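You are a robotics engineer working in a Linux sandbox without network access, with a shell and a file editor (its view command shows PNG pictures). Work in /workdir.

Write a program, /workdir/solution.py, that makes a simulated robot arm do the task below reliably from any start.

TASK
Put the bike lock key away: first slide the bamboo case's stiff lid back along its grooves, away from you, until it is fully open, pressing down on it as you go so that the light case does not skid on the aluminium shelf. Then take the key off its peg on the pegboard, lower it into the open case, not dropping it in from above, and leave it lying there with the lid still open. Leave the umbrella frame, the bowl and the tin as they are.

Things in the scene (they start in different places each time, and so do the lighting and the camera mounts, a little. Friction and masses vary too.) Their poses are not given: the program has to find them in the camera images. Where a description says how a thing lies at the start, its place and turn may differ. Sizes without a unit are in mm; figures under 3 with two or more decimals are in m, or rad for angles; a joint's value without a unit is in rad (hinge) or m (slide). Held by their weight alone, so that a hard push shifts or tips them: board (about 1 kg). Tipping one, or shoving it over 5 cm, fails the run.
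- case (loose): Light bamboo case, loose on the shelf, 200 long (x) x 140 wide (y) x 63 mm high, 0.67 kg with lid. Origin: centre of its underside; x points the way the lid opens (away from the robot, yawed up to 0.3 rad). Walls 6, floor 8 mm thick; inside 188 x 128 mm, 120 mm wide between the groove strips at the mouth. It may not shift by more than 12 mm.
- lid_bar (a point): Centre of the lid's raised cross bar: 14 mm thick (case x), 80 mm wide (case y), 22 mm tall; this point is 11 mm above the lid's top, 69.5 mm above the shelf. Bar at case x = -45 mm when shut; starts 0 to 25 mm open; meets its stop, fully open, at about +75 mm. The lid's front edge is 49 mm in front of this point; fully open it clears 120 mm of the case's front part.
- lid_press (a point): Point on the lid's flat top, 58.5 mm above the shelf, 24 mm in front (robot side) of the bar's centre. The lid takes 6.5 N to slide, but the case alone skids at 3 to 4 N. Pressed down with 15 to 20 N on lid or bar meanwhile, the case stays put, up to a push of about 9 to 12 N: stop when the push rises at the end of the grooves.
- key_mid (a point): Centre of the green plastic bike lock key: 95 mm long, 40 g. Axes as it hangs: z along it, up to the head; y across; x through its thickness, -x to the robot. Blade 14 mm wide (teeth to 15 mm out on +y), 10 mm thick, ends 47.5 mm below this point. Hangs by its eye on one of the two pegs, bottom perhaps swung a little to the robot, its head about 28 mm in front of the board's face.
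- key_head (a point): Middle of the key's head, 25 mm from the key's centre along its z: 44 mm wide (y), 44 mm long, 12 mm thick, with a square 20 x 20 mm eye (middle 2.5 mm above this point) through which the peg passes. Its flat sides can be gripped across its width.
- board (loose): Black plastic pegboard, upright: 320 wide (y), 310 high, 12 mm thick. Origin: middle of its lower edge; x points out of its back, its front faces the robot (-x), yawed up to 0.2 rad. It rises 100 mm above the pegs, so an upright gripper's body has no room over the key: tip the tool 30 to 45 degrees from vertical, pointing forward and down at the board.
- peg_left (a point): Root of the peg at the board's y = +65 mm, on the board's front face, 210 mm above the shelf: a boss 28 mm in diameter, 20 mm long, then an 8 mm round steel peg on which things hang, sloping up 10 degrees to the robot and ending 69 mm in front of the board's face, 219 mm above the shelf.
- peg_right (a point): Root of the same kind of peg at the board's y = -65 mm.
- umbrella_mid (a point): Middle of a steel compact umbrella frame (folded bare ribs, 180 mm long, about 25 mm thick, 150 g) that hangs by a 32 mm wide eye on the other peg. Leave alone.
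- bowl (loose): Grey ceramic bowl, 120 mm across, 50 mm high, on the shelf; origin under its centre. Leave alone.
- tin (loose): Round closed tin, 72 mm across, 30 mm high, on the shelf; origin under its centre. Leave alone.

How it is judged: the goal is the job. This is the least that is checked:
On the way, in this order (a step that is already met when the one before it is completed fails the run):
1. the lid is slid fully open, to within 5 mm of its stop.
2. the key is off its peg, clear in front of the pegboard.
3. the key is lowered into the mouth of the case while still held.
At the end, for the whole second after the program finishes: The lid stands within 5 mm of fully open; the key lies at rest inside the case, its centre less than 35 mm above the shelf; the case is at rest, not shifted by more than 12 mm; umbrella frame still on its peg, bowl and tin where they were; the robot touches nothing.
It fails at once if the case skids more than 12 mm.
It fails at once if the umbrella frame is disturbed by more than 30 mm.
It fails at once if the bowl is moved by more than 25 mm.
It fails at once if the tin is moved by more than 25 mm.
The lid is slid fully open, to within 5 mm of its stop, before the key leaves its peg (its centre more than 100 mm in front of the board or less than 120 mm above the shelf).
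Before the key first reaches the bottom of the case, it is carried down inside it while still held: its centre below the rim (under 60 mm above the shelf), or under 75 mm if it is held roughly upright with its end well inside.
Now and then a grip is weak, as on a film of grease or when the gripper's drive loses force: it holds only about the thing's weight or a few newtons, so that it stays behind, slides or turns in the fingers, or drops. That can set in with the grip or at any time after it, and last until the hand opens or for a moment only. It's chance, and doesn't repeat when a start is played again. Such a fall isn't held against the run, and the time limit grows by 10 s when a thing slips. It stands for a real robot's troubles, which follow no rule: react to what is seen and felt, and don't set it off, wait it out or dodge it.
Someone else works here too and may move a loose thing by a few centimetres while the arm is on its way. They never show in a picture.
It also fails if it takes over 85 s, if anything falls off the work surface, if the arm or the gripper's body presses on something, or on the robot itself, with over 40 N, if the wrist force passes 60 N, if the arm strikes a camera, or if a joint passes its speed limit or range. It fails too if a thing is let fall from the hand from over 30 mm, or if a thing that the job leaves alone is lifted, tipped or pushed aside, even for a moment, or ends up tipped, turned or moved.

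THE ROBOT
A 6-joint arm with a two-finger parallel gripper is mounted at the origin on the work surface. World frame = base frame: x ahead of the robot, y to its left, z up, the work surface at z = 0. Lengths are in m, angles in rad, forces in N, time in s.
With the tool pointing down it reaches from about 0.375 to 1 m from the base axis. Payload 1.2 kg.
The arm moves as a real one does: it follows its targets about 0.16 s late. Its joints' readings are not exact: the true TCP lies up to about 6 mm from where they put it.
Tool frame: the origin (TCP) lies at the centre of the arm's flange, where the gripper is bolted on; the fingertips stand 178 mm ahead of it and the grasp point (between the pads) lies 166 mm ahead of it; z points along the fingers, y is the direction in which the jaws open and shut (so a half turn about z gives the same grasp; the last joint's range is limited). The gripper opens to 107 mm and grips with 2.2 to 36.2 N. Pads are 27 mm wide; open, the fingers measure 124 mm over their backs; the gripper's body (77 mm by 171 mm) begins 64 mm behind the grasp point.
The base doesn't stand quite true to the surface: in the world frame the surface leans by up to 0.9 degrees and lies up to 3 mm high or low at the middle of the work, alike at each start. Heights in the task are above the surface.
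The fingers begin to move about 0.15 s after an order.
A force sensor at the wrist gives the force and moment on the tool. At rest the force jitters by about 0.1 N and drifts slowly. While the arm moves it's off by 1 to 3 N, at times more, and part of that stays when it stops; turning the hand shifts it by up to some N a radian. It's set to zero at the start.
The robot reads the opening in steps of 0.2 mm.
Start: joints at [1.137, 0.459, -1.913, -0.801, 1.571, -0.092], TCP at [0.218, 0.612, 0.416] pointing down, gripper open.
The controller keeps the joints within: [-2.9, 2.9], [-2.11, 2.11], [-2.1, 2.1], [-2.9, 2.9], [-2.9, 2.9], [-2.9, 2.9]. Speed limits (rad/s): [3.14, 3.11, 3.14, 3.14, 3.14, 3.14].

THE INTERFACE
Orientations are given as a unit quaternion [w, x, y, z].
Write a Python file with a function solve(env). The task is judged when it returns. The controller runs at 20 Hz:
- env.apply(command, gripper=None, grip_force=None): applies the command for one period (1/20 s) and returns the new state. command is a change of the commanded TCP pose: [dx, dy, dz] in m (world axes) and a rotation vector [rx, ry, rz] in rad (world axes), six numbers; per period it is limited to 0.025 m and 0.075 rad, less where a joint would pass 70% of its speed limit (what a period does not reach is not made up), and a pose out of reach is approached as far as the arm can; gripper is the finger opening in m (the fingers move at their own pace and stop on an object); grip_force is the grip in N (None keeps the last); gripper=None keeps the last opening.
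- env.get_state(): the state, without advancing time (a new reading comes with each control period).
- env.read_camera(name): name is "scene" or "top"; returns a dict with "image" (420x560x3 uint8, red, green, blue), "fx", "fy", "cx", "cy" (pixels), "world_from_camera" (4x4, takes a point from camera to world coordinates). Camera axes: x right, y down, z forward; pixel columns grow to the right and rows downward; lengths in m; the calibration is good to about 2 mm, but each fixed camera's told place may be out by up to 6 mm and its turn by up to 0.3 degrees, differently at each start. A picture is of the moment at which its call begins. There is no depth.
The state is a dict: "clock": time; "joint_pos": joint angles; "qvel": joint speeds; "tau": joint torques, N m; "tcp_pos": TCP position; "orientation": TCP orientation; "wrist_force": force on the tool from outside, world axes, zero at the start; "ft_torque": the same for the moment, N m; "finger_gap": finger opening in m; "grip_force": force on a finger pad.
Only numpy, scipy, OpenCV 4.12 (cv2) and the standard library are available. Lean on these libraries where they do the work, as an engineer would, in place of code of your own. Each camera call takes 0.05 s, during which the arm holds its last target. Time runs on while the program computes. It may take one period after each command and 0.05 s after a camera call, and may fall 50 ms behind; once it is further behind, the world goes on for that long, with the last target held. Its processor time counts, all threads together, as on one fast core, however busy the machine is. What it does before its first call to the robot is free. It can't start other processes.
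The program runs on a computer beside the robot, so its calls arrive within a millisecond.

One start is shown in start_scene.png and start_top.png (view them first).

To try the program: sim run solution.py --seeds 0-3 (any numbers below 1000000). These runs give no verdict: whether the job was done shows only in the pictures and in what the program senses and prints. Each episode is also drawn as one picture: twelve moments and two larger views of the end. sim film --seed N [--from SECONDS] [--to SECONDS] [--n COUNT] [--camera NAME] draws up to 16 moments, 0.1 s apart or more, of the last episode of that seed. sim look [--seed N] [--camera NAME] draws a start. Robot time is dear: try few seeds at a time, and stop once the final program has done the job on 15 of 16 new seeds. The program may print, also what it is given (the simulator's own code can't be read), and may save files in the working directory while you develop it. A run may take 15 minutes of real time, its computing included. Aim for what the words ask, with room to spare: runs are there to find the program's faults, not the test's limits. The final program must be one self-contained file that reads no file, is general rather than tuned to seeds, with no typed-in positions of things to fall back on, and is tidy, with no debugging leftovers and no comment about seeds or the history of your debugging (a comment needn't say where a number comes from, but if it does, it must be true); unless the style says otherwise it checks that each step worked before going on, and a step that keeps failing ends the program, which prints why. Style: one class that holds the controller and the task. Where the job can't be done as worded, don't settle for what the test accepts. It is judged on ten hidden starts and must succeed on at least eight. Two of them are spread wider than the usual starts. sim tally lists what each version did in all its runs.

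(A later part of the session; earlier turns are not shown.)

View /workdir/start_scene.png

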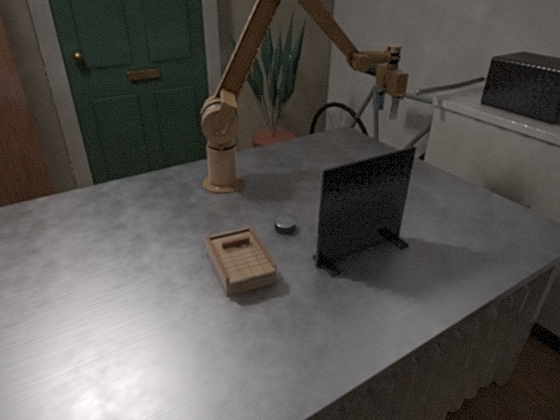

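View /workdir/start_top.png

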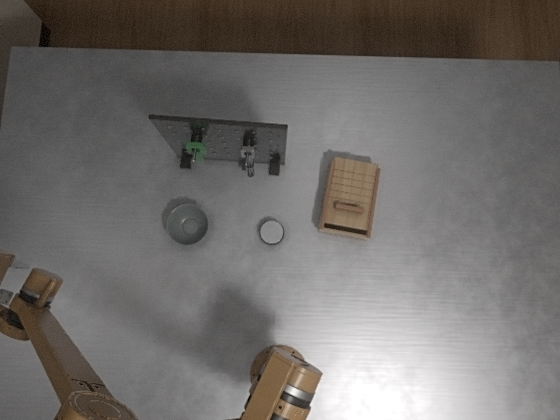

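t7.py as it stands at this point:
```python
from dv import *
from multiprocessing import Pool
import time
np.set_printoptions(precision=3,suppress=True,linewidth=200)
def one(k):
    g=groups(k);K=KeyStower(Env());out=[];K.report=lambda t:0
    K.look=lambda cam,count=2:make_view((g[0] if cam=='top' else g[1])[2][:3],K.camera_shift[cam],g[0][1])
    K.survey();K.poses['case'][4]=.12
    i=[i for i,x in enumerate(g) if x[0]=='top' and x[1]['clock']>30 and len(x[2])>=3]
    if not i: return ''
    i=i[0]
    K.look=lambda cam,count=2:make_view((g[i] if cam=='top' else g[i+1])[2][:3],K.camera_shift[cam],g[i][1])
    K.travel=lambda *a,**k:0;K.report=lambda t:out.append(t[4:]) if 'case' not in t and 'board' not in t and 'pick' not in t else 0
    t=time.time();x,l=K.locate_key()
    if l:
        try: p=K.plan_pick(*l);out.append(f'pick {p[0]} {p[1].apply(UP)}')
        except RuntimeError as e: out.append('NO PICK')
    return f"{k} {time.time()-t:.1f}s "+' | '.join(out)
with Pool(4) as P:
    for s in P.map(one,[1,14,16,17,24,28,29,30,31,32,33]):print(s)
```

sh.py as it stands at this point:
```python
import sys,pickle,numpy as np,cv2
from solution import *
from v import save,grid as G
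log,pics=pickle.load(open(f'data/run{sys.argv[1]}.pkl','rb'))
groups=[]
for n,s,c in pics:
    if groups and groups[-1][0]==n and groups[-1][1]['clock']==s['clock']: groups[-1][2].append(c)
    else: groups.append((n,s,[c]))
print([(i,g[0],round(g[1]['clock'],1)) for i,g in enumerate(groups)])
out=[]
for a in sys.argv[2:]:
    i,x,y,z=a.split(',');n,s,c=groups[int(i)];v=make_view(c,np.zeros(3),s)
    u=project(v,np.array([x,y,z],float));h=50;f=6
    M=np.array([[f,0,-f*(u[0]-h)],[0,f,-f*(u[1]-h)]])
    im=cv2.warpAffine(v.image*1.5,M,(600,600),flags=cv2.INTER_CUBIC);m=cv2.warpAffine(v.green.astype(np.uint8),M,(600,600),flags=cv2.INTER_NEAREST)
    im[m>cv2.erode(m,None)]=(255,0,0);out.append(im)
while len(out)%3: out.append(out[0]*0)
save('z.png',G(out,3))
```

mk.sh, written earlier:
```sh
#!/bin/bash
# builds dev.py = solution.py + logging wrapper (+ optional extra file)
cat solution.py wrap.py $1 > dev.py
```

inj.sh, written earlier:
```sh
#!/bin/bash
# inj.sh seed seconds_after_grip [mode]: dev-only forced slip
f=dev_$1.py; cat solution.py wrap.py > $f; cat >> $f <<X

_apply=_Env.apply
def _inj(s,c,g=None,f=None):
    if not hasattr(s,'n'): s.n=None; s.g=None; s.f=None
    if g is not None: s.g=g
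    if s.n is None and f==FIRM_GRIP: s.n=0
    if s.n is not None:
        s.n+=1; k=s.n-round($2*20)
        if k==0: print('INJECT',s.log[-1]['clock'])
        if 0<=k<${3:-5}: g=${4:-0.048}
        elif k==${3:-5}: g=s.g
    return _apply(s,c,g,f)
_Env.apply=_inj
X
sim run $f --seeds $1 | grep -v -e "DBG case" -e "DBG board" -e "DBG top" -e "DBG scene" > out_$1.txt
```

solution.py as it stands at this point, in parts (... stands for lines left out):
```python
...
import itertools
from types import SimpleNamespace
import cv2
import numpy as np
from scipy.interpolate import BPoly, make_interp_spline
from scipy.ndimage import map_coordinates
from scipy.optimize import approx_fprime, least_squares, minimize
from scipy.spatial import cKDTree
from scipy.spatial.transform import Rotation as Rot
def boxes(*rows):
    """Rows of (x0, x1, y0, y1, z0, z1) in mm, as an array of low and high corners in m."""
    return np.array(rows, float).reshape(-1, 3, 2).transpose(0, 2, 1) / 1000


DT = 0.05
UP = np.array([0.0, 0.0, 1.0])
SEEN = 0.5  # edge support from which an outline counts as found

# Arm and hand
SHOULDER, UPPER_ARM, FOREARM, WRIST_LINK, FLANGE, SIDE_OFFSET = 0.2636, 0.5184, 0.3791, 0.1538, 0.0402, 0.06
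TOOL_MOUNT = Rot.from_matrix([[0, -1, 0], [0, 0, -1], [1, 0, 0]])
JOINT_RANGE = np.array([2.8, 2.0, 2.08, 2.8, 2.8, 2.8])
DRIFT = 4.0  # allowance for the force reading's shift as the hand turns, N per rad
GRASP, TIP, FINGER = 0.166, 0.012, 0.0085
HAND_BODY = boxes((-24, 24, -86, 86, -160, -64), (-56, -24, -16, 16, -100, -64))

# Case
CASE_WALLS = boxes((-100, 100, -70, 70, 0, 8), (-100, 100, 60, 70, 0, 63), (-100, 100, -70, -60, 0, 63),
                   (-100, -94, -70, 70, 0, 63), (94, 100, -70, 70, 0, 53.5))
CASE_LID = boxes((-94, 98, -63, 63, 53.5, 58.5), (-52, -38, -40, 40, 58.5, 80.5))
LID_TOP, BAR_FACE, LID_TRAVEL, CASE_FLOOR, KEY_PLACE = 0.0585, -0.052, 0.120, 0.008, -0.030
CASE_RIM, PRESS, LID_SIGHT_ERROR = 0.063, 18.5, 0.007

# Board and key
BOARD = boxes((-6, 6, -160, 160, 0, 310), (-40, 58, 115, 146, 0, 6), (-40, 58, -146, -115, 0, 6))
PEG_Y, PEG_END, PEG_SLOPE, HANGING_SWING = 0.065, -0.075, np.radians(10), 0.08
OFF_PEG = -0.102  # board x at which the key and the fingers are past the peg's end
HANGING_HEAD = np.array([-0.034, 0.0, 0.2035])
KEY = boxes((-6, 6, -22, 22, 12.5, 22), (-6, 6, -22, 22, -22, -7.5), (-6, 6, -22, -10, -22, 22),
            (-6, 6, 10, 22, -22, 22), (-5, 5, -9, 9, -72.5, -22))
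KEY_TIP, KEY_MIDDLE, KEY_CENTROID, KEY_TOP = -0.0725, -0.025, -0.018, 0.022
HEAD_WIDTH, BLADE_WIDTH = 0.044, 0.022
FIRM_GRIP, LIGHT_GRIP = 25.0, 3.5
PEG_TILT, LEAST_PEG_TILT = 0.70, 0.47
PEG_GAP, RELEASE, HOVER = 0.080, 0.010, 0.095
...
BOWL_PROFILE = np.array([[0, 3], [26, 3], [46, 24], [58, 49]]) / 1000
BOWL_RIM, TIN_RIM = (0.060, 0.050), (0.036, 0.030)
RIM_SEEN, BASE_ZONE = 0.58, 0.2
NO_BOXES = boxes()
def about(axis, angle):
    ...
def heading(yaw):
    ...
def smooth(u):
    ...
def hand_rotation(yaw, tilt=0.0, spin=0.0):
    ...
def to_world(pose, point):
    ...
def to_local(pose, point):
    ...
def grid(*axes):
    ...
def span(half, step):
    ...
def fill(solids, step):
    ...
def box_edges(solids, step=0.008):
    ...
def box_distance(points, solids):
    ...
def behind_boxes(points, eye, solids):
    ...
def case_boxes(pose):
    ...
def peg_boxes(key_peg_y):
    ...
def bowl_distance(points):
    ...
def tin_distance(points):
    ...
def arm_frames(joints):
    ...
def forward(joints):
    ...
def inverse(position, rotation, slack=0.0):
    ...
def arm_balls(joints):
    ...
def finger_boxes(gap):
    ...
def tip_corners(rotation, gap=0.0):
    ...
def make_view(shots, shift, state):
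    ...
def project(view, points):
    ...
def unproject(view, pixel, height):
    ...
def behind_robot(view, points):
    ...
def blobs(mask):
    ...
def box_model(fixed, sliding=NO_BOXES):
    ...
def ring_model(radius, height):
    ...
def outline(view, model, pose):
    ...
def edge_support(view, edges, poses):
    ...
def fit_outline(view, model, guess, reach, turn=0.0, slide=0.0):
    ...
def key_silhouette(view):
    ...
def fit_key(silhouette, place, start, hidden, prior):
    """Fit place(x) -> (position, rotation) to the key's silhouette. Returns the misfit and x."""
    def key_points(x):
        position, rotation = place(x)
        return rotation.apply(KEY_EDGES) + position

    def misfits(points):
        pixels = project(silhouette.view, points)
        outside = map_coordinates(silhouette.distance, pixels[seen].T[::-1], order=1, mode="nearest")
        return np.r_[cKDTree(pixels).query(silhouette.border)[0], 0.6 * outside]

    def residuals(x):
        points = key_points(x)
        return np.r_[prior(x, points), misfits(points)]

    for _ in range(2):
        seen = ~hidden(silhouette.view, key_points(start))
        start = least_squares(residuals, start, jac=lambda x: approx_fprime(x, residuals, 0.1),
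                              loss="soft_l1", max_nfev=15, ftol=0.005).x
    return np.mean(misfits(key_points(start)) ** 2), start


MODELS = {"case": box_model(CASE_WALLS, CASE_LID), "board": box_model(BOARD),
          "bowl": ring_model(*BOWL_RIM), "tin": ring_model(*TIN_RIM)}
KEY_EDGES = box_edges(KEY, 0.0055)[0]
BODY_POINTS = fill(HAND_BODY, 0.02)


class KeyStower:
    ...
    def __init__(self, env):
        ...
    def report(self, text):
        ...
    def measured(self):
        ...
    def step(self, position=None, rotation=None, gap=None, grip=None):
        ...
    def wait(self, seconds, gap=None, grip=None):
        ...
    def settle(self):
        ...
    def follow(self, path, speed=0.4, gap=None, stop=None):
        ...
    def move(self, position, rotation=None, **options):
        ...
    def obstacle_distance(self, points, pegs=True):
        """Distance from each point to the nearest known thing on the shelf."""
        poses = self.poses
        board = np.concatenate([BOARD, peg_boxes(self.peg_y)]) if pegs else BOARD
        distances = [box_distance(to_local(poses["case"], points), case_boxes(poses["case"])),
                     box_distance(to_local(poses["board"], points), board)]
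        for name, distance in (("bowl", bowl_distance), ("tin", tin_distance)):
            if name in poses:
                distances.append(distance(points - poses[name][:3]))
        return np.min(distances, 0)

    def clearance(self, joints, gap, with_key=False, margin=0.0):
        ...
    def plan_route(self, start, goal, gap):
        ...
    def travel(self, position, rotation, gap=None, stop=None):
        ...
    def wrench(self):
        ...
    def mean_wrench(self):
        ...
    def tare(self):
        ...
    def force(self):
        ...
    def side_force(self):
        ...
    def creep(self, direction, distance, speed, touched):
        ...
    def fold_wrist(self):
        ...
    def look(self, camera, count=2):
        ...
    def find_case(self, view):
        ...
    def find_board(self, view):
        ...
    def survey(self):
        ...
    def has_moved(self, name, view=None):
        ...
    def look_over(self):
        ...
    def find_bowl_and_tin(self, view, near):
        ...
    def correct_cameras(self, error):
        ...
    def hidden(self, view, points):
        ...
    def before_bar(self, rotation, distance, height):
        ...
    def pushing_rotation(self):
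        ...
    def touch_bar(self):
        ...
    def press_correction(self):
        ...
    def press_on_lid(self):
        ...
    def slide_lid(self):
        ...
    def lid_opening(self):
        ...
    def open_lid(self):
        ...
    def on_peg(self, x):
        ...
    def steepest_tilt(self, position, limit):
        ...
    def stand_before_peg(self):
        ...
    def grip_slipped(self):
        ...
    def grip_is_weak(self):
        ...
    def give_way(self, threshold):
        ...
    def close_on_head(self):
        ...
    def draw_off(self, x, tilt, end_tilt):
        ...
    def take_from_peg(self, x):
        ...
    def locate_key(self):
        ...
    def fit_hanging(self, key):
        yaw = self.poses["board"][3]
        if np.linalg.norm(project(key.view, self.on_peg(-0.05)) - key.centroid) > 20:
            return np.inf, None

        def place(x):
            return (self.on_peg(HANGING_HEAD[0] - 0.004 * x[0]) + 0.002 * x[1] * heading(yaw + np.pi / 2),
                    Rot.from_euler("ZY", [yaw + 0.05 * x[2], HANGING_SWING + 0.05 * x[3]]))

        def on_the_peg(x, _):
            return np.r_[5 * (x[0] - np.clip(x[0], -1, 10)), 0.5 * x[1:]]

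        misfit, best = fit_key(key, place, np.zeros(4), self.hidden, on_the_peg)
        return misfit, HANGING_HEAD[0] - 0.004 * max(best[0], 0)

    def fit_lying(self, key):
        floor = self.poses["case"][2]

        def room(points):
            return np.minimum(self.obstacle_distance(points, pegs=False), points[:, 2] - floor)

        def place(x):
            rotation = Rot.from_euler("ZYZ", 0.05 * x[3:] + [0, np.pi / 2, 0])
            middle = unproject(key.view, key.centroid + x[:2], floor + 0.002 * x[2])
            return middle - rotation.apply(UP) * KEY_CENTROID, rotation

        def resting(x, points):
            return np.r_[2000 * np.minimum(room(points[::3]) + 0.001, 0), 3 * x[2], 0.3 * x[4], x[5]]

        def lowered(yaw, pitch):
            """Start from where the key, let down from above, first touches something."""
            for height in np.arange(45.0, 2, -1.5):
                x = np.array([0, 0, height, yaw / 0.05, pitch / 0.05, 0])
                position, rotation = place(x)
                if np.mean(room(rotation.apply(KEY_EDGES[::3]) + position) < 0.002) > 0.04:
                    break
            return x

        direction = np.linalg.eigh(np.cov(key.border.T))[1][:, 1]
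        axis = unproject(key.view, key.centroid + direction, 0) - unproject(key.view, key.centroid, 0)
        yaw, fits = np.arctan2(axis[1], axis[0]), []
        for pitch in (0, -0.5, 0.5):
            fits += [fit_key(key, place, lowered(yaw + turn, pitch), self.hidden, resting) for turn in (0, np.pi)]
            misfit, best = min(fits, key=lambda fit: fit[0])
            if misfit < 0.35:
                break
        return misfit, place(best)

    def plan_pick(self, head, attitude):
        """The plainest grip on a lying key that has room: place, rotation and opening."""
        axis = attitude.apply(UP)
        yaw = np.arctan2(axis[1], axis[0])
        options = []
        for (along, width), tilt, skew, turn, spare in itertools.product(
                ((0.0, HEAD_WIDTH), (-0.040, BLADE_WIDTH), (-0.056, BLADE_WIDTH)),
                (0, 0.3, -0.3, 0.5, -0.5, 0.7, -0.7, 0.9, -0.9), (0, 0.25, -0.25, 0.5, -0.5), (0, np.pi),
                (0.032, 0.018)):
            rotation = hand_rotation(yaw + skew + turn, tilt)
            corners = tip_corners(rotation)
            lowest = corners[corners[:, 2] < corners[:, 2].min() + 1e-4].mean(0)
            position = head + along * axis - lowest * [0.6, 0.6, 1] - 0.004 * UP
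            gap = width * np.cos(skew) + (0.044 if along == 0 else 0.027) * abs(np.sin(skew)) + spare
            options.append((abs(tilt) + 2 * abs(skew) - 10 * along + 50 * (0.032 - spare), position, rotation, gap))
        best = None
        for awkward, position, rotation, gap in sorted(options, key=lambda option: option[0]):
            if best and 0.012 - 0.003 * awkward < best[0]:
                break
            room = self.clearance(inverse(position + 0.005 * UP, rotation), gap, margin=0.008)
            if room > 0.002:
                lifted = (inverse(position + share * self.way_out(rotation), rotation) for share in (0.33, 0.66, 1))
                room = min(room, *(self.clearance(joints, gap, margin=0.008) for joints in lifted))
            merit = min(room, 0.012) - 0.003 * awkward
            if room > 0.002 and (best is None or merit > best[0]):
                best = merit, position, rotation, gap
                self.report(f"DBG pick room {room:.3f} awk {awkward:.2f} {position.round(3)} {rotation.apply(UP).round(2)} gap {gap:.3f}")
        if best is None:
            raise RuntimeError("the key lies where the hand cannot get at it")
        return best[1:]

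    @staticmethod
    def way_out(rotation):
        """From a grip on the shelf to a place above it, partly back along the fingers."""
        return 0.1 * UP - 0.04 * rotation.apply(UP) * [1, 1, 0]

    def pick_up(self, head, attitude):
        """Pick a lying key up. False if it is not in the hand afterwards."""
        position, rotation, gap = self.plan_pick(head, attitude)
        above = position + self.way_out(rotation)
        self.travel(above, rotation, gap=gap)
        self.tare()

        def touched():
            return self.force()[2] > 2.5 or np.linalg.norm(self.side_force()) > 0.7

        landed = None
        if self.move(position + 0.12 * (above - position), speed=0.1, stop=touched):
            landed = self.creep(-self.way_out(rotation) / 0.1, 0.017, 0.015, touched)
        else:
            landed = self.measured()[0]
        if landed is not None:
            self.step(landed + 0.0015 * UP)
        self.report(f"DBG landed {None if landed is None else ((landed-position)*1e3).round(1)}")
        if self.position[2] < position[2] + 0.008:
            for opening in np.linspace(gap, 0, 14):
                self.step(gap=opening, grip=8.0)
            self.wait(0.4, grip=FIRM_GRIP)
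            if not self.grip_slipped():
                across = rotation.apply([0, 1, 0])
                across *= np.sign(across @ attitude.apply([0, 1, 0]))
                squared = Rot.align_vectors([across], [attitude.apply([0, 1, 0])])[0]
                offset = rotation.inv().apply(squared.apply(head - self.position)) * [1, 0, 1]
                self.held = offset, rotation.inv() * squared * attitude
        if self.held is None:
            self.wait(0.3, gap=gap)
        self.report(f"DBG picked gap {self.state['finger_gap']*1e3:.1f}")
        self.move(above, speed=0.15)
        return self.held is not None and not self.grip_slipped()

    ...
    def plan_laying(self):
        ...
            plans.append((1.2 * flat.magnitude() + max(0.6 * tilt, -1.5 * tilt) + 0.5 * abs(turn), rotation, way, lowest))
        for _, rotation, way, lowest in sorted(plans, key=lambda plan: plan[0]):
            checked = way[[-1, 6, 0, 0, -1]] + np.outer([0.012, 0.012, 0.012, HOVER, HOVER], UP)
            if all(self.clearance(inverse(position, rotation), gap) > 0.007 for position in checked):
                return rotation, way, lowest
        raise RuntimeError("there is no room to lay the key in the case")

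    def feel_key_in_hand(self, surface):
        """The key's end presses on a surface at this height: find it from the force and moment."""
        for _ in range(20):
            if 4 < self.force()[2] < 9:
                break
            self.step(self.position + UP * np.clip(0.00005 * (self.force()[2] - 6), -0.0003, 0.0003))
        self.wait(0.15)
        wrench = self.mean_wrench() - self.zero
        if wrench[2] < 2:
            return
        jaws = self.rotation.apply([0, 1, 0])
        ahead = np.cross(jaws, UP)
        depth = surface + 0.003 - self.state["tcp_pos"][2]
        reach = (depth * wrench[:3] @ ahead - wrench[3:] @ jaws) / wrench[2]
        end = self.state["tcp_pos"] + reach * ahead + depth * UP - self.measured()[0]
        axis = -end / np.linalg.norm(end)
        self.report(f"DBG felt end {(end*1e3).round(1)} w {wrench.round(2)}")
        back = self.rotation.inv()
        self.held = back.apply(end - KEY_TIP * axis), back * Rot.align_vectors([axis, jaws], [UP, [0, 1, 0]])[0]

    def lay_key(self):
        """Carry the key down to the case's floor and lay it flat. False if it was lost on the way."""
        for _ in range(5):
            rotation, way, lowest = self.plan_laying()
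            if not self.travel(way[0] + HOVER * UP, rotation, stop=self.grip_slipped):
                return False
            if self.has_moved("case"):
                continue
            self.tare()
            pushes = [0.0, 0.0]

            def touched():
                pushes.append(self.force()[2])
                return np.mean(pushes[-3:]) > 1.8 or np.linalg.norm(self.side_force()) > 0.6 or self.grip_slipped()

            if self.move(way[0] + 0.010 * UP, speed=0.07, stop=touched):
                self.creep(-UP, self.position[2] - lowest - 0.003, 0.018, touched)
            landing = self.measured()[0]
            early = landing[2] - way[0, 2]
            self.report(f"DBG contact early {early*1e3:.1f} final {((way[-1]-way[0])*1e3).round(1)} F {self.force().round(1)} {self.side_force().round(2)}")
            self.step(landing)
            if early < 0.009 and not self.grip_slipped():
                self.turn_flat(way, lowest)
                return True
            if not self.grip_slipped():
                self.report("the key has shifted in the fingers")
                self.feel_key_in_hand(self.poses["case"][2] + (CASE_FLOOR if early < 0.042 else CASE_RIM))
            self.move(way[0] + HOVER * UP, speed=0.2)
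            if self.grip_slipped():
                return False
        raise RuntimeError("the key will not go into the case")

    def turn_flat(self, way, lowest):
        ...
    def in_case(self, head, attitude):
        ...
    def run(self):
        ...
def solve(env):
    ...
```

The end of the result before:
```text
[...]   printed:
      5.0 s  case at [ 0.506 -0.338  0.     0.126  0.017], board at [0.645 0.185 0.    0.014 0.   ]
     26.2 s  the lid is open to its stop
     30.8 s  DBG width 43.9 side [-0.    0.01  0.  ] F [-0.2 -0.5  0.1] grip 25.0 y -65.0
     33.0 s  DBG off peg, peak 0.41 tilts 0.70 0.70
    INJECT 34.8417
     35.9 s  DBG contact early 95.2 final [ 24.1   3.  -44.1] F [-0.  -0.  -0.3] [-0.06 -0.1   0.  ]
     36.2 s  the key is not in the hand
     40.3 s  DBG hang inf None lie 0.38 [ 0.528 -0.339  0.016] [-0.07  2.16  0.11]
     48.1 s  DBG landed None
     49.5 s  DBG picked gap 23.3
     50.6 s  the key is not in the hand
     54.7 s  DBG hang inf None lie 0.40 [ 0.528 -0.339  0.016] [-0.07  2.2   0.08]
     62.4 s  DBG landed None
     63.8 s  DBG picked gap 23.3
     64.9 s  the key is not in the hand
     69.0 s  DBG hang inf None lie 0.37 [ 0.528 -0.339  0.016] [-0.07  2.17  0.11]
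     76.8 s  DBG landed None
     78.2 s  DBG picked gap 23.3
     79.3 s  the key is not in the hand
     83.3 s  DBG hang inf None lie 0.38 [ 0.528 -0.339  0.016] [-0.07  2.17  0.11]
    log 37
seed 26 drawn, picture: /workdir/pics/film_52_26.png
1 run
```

```bash
cd /workdir; python3 - <<'E'
exec(open('ed.py').read())
between("    for _ in range(2):\n        seen =","MODELS = {",'''    for _ in range(2):
        seen = ~hidden(silhouette.view, key_points(start))
        fit = least_squares(residuals, start, jac=lambda x: approx_fprime(x, residuals, 0.1),
                            loss="soft_l1", max_nfev=20, ftol=0.002)
        start = fit.x
    return fit.cost, np.mean(misfits(key_points(start)) ** 2), start


''')
rep("Returns the misfit and x.","Returns cost, pixel misfit and x.")
rep("misfit, best = fit_key(key, place, np.zeros(4)","_, misfit, best = fit_key(key, place, np.zeros(4)")
between("        yaw, fits = np.arctan2(axis[1]","    def plan_pick",'''        yaw = np.arctan2(axis[1], axis[0])
        fits = [fit_key(key, place, lowered(yaw + turn, pitch), self.hidden, resting)
                for turn in (0, np.pi) for pitch in (0, -0.5, 0.5)]
        self.report(f"DBG {[(round(f[0]), round(float(f[1]),2), f[2][2:].round().tolist()) for f in sorted(fits,key=lambda f:f[0])[:3]]}")
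        _, misfit, best = min(fits, key=lambda fit: fit[0])
        return misfit, place(best)

''')
rep("/ 0.1, 0.017, 0.015, touched)","/ 0.1, 0.022, 0.015, touched)")
done()
E
sed -i 's/31,32,33\]/31,32,33,35,36,37]/; s/if .case. not in t/if "bowl" not in t and "tin" not in t and "case" not in t/' t7.py; python3 t7.py; python3 sh.py 37 -2,.5,-.33,.02;python3 sh.py 37 -2,.5,-.33,.02 -1,.5,-.33,.02 >/dev/null
```

View /workdir/z.png

```text
1 1.2s [(52, 0.26, [7.0, 5.0, 0.0, 0.0]), (54, 0.21, [8.0, 5.0, 1.0, 1.0]), (66, 0.21, [11.0, 6.0, -6.0, 0.0])] | hang inf None lie 0.26 [ 0.444 -0.133  0.013] [0.27 1.58 0.01] | pick [ 0.406 -0.144  0.021] [-0. -0. -1.]
14 1.2s [(39, 0.21, [3.0, 101.0, 0.0, -0.0]), (39, 0.21, [2.0, 101.0, 0.0, 0.0]), (39, 0.2, [3.0, 101.0, 0.0, -0.0])] | hang inf None lie 0.21 [ 0.563 -0.101  0.005] [-1.24  1.57 -0.  ] | pick [ 0.563 -0.101  0.013] [ 0. -0. -1.]
16 1.5s [(72, 0.49, [3.0, 4.0, 0.0, -0.0]), (76, 0.32, [9.0, 4.0, 7.0, 0.0]), (89, 0.44, [7.0, 4.0, -2.0, -9.0])] | hang 0.72 -0.08419435229760724 lie 0.49 [0.497 0.113 0.005] [ 0.18  1.58 -0.  ] | pick [0.459 0.107 0.019] [ 0.501  0.405 -0.765]
17 1.6s [(50, 0.29, [2.0, 105.0, 0.0, -0.0]), (51, 0.27, [3.0, 105.0, -1.0, -1.0]), (52, 0.19, [7.0, 106.0, 5.0, -0.0])] | hang 4.97 -0.09432602584086458 lie 0.29 [0.489 0.066 0.005] [-1.04  1.57 -0.  ] | NO PICK
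24 0.8s [(93, 0.34, [15.0, 122.0, 10.0, 0.0]), (96, 0.68, [7.0, 123.0, 0.0, 1.0]), (117, 0.56, [14.0, 124.0, -9.0, 3.0])] | hang inf None lie 0.34 [ 0.427 -0.206  0.022] [-0.2   2.05  0.  ] | pick [ 0.392 -0.199  0.049] [ 0. -0. -1.]
28 1.3s [(57, 0.32, [3.0, 10.0, 0.0, 0.0]), (58, 0.29, [4.0, 10.0, 0.0, 3.0]), (65, 0.23, [9.0, 10.0, 6.0, 2.0])] | hang 0.66 -0.08538551985917503 lie 0.32 [0.495 0.098 0.005] [0.52 1.58 0.01] | pick [0.462 0.079 0.019] [ 0.463  0.448 -0.765]
29 1.3s [(99, 0.25, [19.0, 123.0, -11.0, -1.0]), (130, 0.31, [26.0, 125.0, 3.0, -1.0]), (140, 0.3, [31.0, 126.0, 7.0, 0.0])] | hang inf None lie 0.25 [0.462 0.216 0.048] [-0.16  1.01 -0.03] | pick [0.463 0.217 0.062] [ 0.607  0.216 -0.765]
30 1.0s [(54, 0.21, [8.0, 118.0, 2.0, 0.0]), (54, 0.2, [8.0, 117.0, 2.0, 0.0]), (76, 0.28, [11.0, 119.0, -7.0, 1.0])] | hang inf None lie 0.21 [ 0.481 -0.274  0.015] [-0.41  1.65  0.01] | pick [ 0.445 -0.258  0.026] [ 0. -0. -1.]
31 1.2s [(54, 0.3, [7.0, 119.0, 0.0, 0.0]), (55, 0.22, [8.0, 119.0, 1.0, 0.0]), (77, 0.28, [11.0, 120.0, -7.0, 2.0])] | hang inf None lie 0.30 [ 0.501 -0.287  0.013] [-0.34  1.58  0.01] | pick [ 0.464 -0.274  0.022] [ 0. -0. -1.]
32 1.4s [(49, 0.27, [3.0, 124.0, 0.0, -0.0]), (49, 0.27, [3.0, 124.0, 0.0, -0.0]), (57, 0.22, [7.0, 124.0, 5.0, -0.0])] | hang inf None lie 0.27 [0.474 0.056 0.005] [-0.09  1.59 -0.01] | NO PICK
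33 1.3s [(145, 0.39, [24.0, 115.0, -16.0, -15.0]), (149, 0.53, [24.0, 45.0, 21.0, 13.0]), (167, 0.4, [32.0, 66.0, -18.0, 17.0])] | hang inf None lie 0.39 [0.44  0.219 0.061] [-0.53  0.78 -0.77] | pick [0.44  0.219 0.075] [ 0.675 -0.397 -0.622]
35 1.4s [(131, 0.4, [19.0, 118.0, -11.0, -7.0]), (157, 0.48, [21.0, 120.0, 1.0, -8.0]), (171, 0.46, [29.0, 121.0, 6.0, -11.0])] | hang inf None lie 0.40 [0.455 0.215 0.048] [-0.37  1.02 -0.36] | pick [0.423 0.227 0.041] [ 0.73  -0.285 -0.622]
36 1.1s [(53, 0.28, [7.0, 6.0, 0.0, 0.0]), (58, 0.22, [9.0, 5.0, 3.0, 0.0]), (69, 0.24, [11.0, 7.0, -7.0, 0.0])] | hang inf None lie 0.28 [ 0.481 -0.116  0.013] [0.29 1.58 0.01] | pick [ 0.481 -0.116  0.021] [ 0.  0. -1.]
37 0.8s [(84, 0.49, [8.0, -1.0, 7.0, 1.0]), (105, 0.43, [13.0, -2.0, 12.0, 0.0]), (126, 0.67, [17.0, 7.0, -12.0, 2.0])] | hang inf None lie 0.49 [ 0.525 -0.343  0.011] [-0.04  1.91  0.03] | pick [ 0.487 -0.342  0.032] [ 0. -0. -1.]
[(0, 'top', 5.0), (1, 'scene', 5.0), (2, 'scene', 10.1), (3, 'scene', 15.4), (4, 'scene', 23.4), (5, 'scene', 26.2), (6, 'top', 26.2), (7, 'scene', 26.2), (8, 'scene', 35.4), (9, 'top', 40.3), (10, 'scene', 40.3), (11, 'top', 54.7), (12, 'scene', 54.7), (13, 'top', 69.0), (14, 'scene', 69.0), (15, 'top', 83.3), (16, 'scene', 83.3)]
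```

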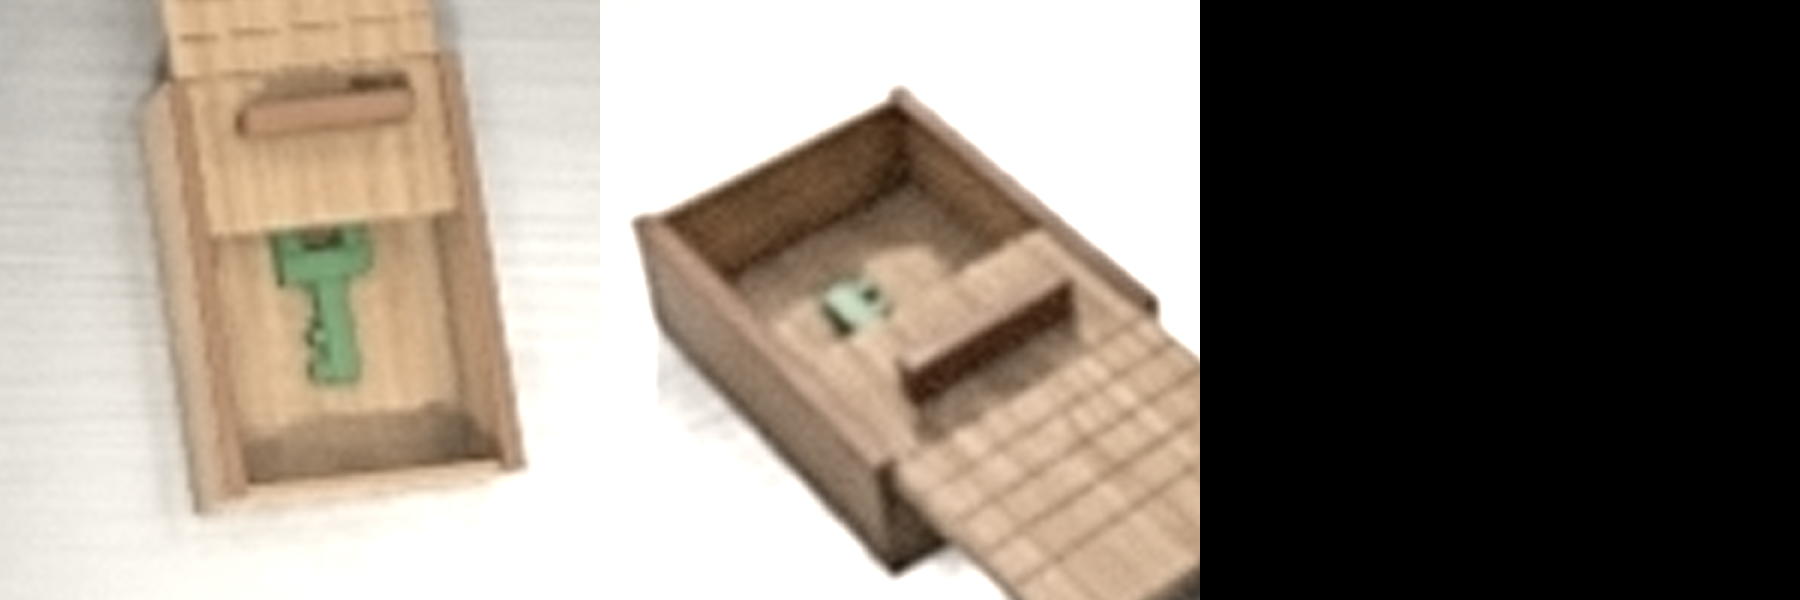

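```bash
cd /workdir; python3 - <<'E'
exec(open('ed.py').read())
between("        def resting(x, points):","        def lowered",'''        def resting(x, points):
            """Sunk into nothing, supported under both head and blade, low and not rolled over."""
            gaps = room(points[::3])
            supports = np.maximum([gaps[on_blade].min(), gaps[~on_blade].min()], 0)
            return np.r_[1000 * np.minimum(gaps + 0.001, 0), 1500 * supports, 2 * x[2], 0.5 * x[4], 3 * x[5]]

''')
rep('''        floor = self.poses["case"][2]

        def room''','''        floor, on_blade = self.poses["case"][2], KEY_EDGES[::3, 2] < -0.04

        def room''')
done()
E
python3 t7.py | cut -c1-260
```

```text
1 1.3s [(45, 0.26, [6.0, 6.0, 0.0, 0.0]), (52, 0.23, [7.0, 6.0, -4.0, 0.0]), (60, 0.23, [6.0, 5.0, 4.0, 0.0])] | hang inf None lie 0.26 [ 0.445 -0.133  0.013] [0.28 1.57 0.  ] | pick [ 0.406 -0.144  0.021] [ 0.  0. -1.]
14 1.0s [(37, 0.21, [2.0, 101.0, 0.0, -0.0]), (37, 0.21, [2.0, 101.0, 0.0, -0.0]), (37, 0.21, [2.0, 101.0, 0.0, -0.0])] | hang inf None lie 0.21 [ 0.563 -0.101  0.005] [-1.24  1.57 -0.01] | pick [ 0.563 -0.101  0.013] [ 0. -0. -1.]
16 1.5s [(69, 0.5, [3.0, 3.0, 0.0, -0.0]), (69, 0.49, [3.0, 3.0, 0.0, -0.0]), (69, 0.49, [3.0, 4.0, 0.0, -0.0])] | hang 0.72 -0.08419435229760724 lie 0.50 [0.497 0.113 0.005] [ 0.17  1.58 -0.  ] | pick [0.459 0.107 0.019] [ 0.505  0.4   -0.765]
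17 1.5s [(47, 0.28, [2.0, 105.0, 0.0, -0.0]), (47, 0.28, [2.0, 105.0, 0.0, -0.0]), (67, 0.18, [9.0, 106.0, 7.0, -0.0])] | hang 4.97 -0.09432602584086458 lie 0.28 [0.489 0.066 0.005] [-1.04  1.57 -0.01] | NO PICK
24 1.3s [(86, 0.75, [7.0, 123.0, 0.0, 0.0]), (105, 0.67, [8.0, 124.0, -4.0, 2.0]), (111, 0.35, [15.0, 122.0, 9.0, 0.0])] | hang inf None lie 0.75 [ 0.43  -0.209  0.013] [-0.14  1.58  0.01] | pick [ 0.43  -0.209  0.021] [ 0. -0. -1.]
28 1.3s [(54, 0.32, [3.0, 10.0, 0.0, 0.0]), (54, 0.32, [3.0, 10.0, 0.0, 0.0]), (54, 0.32, [3.0, 10.0, 0.0, 0.0])] | hang 0.66 -0.08538551985917503 lie 0.32 [0.496 0.098 0.005] [0.5  1.58 0.  ] | pick [0.462 0.08  0.019] [ 0.472  0.438 -0.765]
29 1.2s [(81, 0.27, [16.0, 123.0, -9.0, -0.0]), (118, 0.33, [21.0, 125.0, 1.0, -0.0]), (136, 0.38, [28.0, 125.0, 3.0, -0.0])] | hang inf None lie 0.27 [0.464 0.218 0.04 ] [-0.13  1.13 -0.01] | pick [0.466 0.218 0.054] [ 0.6    0.234 -0.765]
30 1.2s [(44, 0.27, [6.0, 118.0, -0.0, 0.0]), (46, 0.24, [7.0, 117.0, 0.0, 0.0]), (75, 0.27, [9.0, 119.0, -8.0, 0.0])] | hang inf None lie 0.27 [ 0.482 -0.274  0.013] [-0.39  1.57  0.  ] | pick [ 0.482 -0.274  0.021] [ 0. -0. -1.]
31 1.1s [(36, 0.29, [2.0, 119.0, 0.0, 0.0]), (48, 0.3, [7.0, 119.0, 0.0, 0.0]), (74, 0.25, [9.0, 120.0, -8.0, 0.0])] | hang inf None lie 0.29 [ 0.502 -0.289  0.005] [-0.34  1.58  0.  ] | NO PICK
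32 1.5s [(46, 0.27, [3.0, 124.0, 0.0, -0.0]), (46, 0.28, [3.0, 124.0, 0.0, -0.0]), (86, 0.28, [13.0, 123.0, -9.0, -0.0])] | hang inf None lie 0.27 [0.474 0.056 0.005] [-0.09  1.58 -0.  ] | NO PICK
33 1.7s [(169, 0.64, [21.0, 115.0, -15.0, -9.0]), (170, 0.61, [21.0, 116.0, -13.0, -13.0]), (206, 0.41, [32.0, 67.0, -17.0, 13.0])] | hang inf None lie 0.64 [0.445 0.22  0.055] [-0.54  0.82 -0.43] | pick [0.419 0.236 0.042] [ 0.671 -0.404 -0.622]
35 1.5s [(124, 0.45, [18.0, 118.0, -9.0, -5.0]), (125, 0.47, [18.0, 118.0, -11.0, -4.0]), (179, 0.69, [22.0, 120.0, 1.0, -3.0])] | hang inf None lie 0.45 [0.454 0.215 0.044] [-0.38  1.1  -0.26] | pick [0.421 0.228 0.04 ] [ 0.727 -0.293 -0.622]
36 1.2s [(46, 0.29, [6.0, 6.0, 0.0, 0.0]), (46, 0.29, [6.0, 6.0, 0.0, 0.0]), (69, 0.24, [9.0, 7.0, -8.0, 0.0])] | hang inf None lie 0.29 [ 0.481 -0.116  0.013] [0.29 1.57 0.  ] | pick [ 0.481 -0.116  0.021] [-0. -0. -1.]
37 0.8s [(82, 0.48, [7.0, 1.0, 5.0, 0.0]), (90, 0.53, [8.0, -0.0, 6.0, 0.0]), (121, 0.68, [19.0, 9.0, -15.0, 0.0])] | hang inf None lie 0.48 [ 0.528 -0.343  0.01 ] [0.04 1.83 0.01] | pick [ 0.489 -0.344  0.028] [ 0.  0. -1.]
```

```bash
cd /workdir; python3 - <<'E'
exec(open('ed.py').read())
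rep('''        distances = [box_distance(to_local(poses["case"], points), case_boxes(poses["case"])),
''','''        case = np.concatenate([case_boxes(poses["case"]), UNDER_CASE])
        distances = [box_distance(to_local(poses["case"], points), case),
''')
rep("CASE_LID = ","UNDER_CASE = boxes((-100, 100, -70, 70, -100, 8))\nCASE_LID = ")
done()
E
python3 t7.py | cut -c1-260 | grep -e ^31
cat > x1.py <<'E'

PEG_TILT=0.47
_t=KeyStower.take_from_peg
def _t2(s,x):
    r=_t(s,x)
    if r: s.held=(s.held[0], s.rotation.inv()*Rot.from_rotvec(0.5*heading(s.poses['board'][3]+np.pi/2))*s.rotation*s.held[1]); print('belief corrupted')
    return r
KeyStower.take_from_peg=_t2
E
./mk.sh x1.py; sim run dev.py --seeds 30 | grep -v -e "DBG case" -e "DBG bo" -e "DBG tin" -e "DBG top" -e "DBG scene" | cut -c1-160;  ./inj.sh 26 4.1; cat out_26.txt | grep -v -e lateral -e touch -e slid -e "pick room" -e bowl -e tin| cut -c1-150
```

```text
31 1.3s [(48, 0.3, [7.0, 119.0, 0.0, 0.0]), (48, 0.3, [6.0, 119.0, 0.0, 0.0]), (48, 0.3, [7.0, 119.0, 0.0, 0.0])] | hang inf None lie 0.30 [ 0.501 -0.287  0.013] [-0.35  1.58  0.01] | pick [ 0.463 -0.273  0.021] [ 0. -0. -1.]
seed 30: ran (52.38 s, 1.83 s of it while the program computed)
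  peaks (forces smoothed over 0.04 s; joint_speed as a share of its limit): {'wrist_N': 22.99, 'joint_speed': 0.37}
  printed:
      5.0 s  case at [ 0.488 -0.223  0.     0.053  0.021], board at [ 0.58   0.179  0.    -0.041  0.   ]
     15.6 s  DBG touch error 0.1 -1.8 tilt [ 0.  0. -1.]
     15.6 s  DBG lateral 4.9
     21.5 s  DBG slid 100.6 of 99.1 push [7.9 8.  7.8 7.7] 9.7 F [-7.9 -0.7 17.1]
     25.1 s  the lid is open to its stop
     29.7 s  DBG width 43.9 side [0.03 0.04 0.02] F [-0.3  0.1  0.5] grip 25.0 y -65.4
     31.9 s  DBG off peg, peak 0.34 tilts 0.47 0.47
    belief corrupted
     35.9 s  DBG contact early 25.3 final [ 11.    0.6 -27.9] F [ 1.4 -0.3  2.8] [ 0.84 -0.04 -0.  ]
     35.9 s  the key has shifted in the fingers
     39.3 s  DBG contact early 22.7 final [ 11.    0.6 -27.9] F [1.6 0.  1.6] [ 0.98 -0.37  0.  ]
     39.4 s  the key has shifted in the fingers
     42.8 s  DBG contact early 20.4 final [ 11.    0.6 -27.9] F [ 2.1 -0.1  7. ] [ 2.18 -0.61  0.  ]
     42.9 s  the key has shifted in the fingers
     46.4 s  DBG contact early 18.3 final [ 11.    0.6 -27.9] F [ 3.1 -0.4  6.6] [ 2.16 -0.46  0.  ]
     46.5 s  the key has shifted in the fingers
     50.1 s  DBG contact early 16.3 final [ 11.    0.6 -27.9] F [ 2.8 -0.7  6. ] [ 2.23 -0.8   0.  ]
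     50.1 s  the key has shifted in the fingers
    Stopped: the key will not go into the case
    log 38
seed 30 drawn, picture: /workdir/pics/film_53_30.png
1 run
seed 26: ran (74.24 s, 3.44 s of it while the program computed)
  peaks (forces smoothed over 0.04 s; joint_speed as a share of its limit): {'wrist_N': 22.91, 'joint_speed': 0.37}
  printed:
      5.0 s  case at [ 0.506 -0.338  0.     0.126  0.017], board at [0.645 0.185 0.    0.014 0.   ]
     26.1 s  the lid is open to its stop
     30.8 s  DBG width 43.9 side [-0.04  0.01 -0.03] F [-0.1  0.1  0.2] grip 25.0 y -65.0
     32.9 s  DBG off peg, peak 0.39 tilts 0.70 0.70
    INJECT 34.7667
     35.8 s  DBG contact early 95.2 final [ 24.1   3.  -44.1] F [-0.2  0.  -0.1] [-0.02 -0.05  0.  ]
     36.2 s  the key is not in the hand
     40.2 s  DBG [(100, 0.9, [7.0, 1.0, 0.0, 0.0]), (134, 0.69, [23.0, 9.0, -15.0, 0.0]), (146, 0.88, [21.0, -39.0, 19.0, -0.0])]
     40.2 s  DBG hang inf None lie 0.90 [ 0.536 -0.342  0.011] [0.04 1.58 0.01]
     48.3 s  DBG landed [-0.1  0.  -1.1]
     49.4 s  DBG picked gap 19.7
     52.6 s  DBG contact early 50.7 final [-0.1 -0.   0. ] F [-0.2 -0.1  3.1] [-1.    0.06  0.  ]
     52.6 s  the key has shifted in the fingers
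     54.0 s  DBG felt end [10.1  1.2 -1.7] w [-0.87 -0.8   3.53 -0.    0.13 -0.02]
     56.2 s  DBG contact early 79.5 final [0.3 0.3 0. ] F [-2.  -0.4  3.4] [-0.84 -0.49 -0.23]
     56.2 s  the key has shifted in the fingers
     58.3 s  DBG contact early 88.8 final [0.3 0.3 0. ] F [-2.9  0.2  2.2] [-1.61 -0.83 -0.44]
     58.3 s  the key has shifted in the fingers
     59.7 s  DBG felt end [ 64.5   8.2 -43.6] w [-4.54 -0.72  3.13 -0.1   0.6   0.02]
     64.1 s  DBG contact early -8.6 final [-13.2  -1.7 -30.7] F [-0.9 -0.2  2.6] [ 0.48 -0.01  0.12]
     65.9 s  DBG flat [0. 0. 0.] F [0.2 0.2 0.9] gap 19.9
     71.7 s  DBG [(44, 0.26, [6.0, 2.0, 0.0, 0.0]), (44, 0.26, [6.0, 2.0, -0.0, 0.0]), (57, 0.19, [9.0, 1.0, 3.0, 0.0])]
     71.7 s  DBG hang inf None lie 0.26 [ 0.5   -0.342  0.011] [0.08 1.57 0.  ]
     71.7 s  the key lies in the open case
    log 39
seed 26 drawn, picture: /workdir/pics/film_54_26.png
1 run
```

```bash
cd /workdir; python3 - <<'E'
exec(open('ed.py').read())
between("    def feel_key_in_hand","    def lay_key",'''    def feel_key_in_hand(self, surface):
        """Press the key's end on a surface at this height and find it from the force and moment."""
        self.wait(0.3)
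        if self.force()[2] < 4:
            self.creep(-UP, 0.005, 0.003, lambda: self.force()[2] > 4)
        wrench = self.mean_wrench() - self.zero
        flange, jaws = self.state["tcp_pos"], self.rotation.apply([0, 1, 0])
        ahead = np.cross(jaws, UP)
        end = (surface + 0.003 - self.measured()[0][2]) * UP
        if wrench[2] > 2:
            reach = ((surface + 0.003 - flange[2]) * wrench[:3] @ ahead - wrench[3:] @ jaws) / wrench[2]
            end += (reach + (flange - self.measured()[0]) @ ahead) * ahead
        axis = -end / np.linalg.norm(end)
        self.report(f"DBG felt end {(end*1e3).round(1)} w {wrench.round(2)}")
        back = self.rotation.inv()
        self.held = back.apply(end - KEY_TIP * axis), back * Rot.align_vectors([axis, jaws], [UP, [0, 1, 0]])[0]

''')
rep('''        """Press the key's end on a surface at this height and find it from the force and moment."""''','''        """Press the key's end on a surface at this height and find it from the force and moment.

        A key too loose to press with hangs straight down.
        """''')
rep('''        self.move(above, speed=0.15)
''','''        if self.held is not None and self.in_case(head, attitude):
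            above += self.draw_from_under_lid(head, attitude)
        self.move(above, speed=0.15)
''')
rep('''    def pick_up(self''','''    def draw_from_under_lid(self, head, attitude):
        """Bring the gripped key out into the case's mouth. Returns the shift made."""
        case = self.poses["case"]
        rearmost = to_local(case, attitude.apply(KEY_EDGES) + head)[:, 0].max()
        shift = -max(rearmost + 0.008 - (CASE_LID[0, 0, 0] + case[4]), 0) * heading(case[3])
        self.move(self.position + 0.003 * UP)
        self.move(self.position + shift, speed=0.05)
        return shift

    def pick_up(self''')
done()
E
./mk.sh x1.py; sim run dev.py --seeds 30 | grep -v -e "DBG case" -e "DBG bo" -e "DBG tin" -e "DBG top" -e "DBG scene" | cut -c1-160;  ./inj.sh 26 4.1; cat out_26.txt | grep -v -e lateral -e touch -e slid -e "pick room" -e bowl -e tin| cut -c1-150
```

```text
seed 30: ran (52.61 s, 2.21 s of it while the program computed)
  peaks (forces smoothed over 0.04 s; joint_speed as a share of its limit): {'wrist_N': 22.97, 'joint_speed': 0.37}
  printed:
      5.0 s  case at [ 0.488 -0.223  0.     0.053  0.021], board at [ 0.58   0.179  0.    -0.041  0.   ]
     15.5 s  DBG touch error 0.1 -1.8 tilt [ 0.  0. -1.]
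     15.5 s  DBG lateral 4.9
     21.4 s  DBG slid 100.6 of 99.1 push [7.8 8.  7.8 7.7] 9.7 F [-7.8 -0.9 17.5]
     25.1 s  the lid is open to its stop
     29.9 s  DBG width 43.7 side [ 0.46 -0.02  0.23] F [ 0.2 -0.1  0. ] grip 25.0 y -65.4
     32.0 s  DBG off peg, peak 0.33 tilts 0.47 0.47
    belief corrupted
     36.0 s  DBG contact early 25.3 final [ 11.    0.6 -27.9] F [1.4 0.  4.6] [ 1.94 -0.61  0.  ]
     36.1 s  the key has shifted in the fingers
     37.6 s  DBG felt end [-44.5  -2.3 -62.1] w [ 2.91 -0.22  6.1  -0.05 -0.39  0.03]
     41.8 s  DBG contact early -0.7 final [ 31.8   1.7 -52.1] F [2.1 0.  4.2] [ 1.73 -0.62  0.  ]
     44.8 s  DBG flat [0. 0. 0.] F [-0.6  0.1  0.7] gap 43.9
     50.1 s  DBG [(39, 0.23, [6.0, 0.0, -0.0, 0.0]), (39, 0.23, [6.0, 0.0, -0.0, 0.0]), (40, 0.25, [6.0, 0.0, -0.0, 0.0])]
     50.1 s  DBG hang inf None lie 0.23 [ 0.496 -0.215  0.011] [0.   1.57 0.  ]
     50.1 s  the key lies in the open case
    log 40
seed 30 drawn, picture: /workdir/pics/film_55_30.png
1 run
seed 26: ran (64.12 s, 3.27 s of it while the program computed)
  peaks (forces smoothed over 0.04 s; joint_speed as a share of its limit): {'wrist_N': 22.68, 'joint_speed': 0.37}
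  printed:
      5.0 s  case at [ 0.506 -0.338  0.     0.126  0.017], board at [0.645 0.185 0.    0.014 0.   ]
     26.2 s  the lid is open to its stop
     30.8 s  DBG width 43.9 side [-0.03  0.01 -0.02] F [ 0.1  0.  -0.2] grip 25.0 y -65.0
     33.0 s  DBG off peg, peak 0.39 tilts 0.70 0.70
    INJECT 34.8333
     35.9 s  DBG contact early 95.2 final [ 24.1   3.  -44.1] F [0.2 0.2 0.1] [-0.01 -0.02  0.  ]
     36.2 s  the key is not in the hand
     40.2 s  DBG [(104, 0.9, [7.0, 1.0, 1.0, 0.0]), (119, 0.56, [12.0, -1.0, 6.0, 1.0]), (136, 0.7, [23.0, 10.0, -16.0, 0.0])]
     40.2 s  DBG hang inf None lie 0.90 [ 0.535 -0.342  0.011] [0.05 1.6  0.02]
     48.4 s  DBG landed [-0.1  0.  -2.4]
     49.5 s  DBG picked gap 19.9
     55.1 s  DBG contact early 3.0 final [-0.2 -0.   0. ] F [-0.9 -0.4  1.4] [-0.15 -0.21 -0.  ]
     55.7 s  DBG flat [0. 0. 0.] F [-0.2 -0.1 -0.1] gap 19.9
     61.5 s  DBG [(38, 0.22, [6.0, 1.0, -0.0, 0.0]), (39, 0.22, [6.0, 1.0, 0.0, 0.0]), (39, 0.23, [6.0, 2.0, -0.0, 0.0])]
     61.5 s  DBG hang inf None lie 0.22 [ 0.514 -0.34   0.011] [0.06 1.57 0.  ]
     61.5 s  the key lies in the open case
    log 41
seed 26 drawn, picture: /workdir/pics/film_56_26.png
1 run
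```

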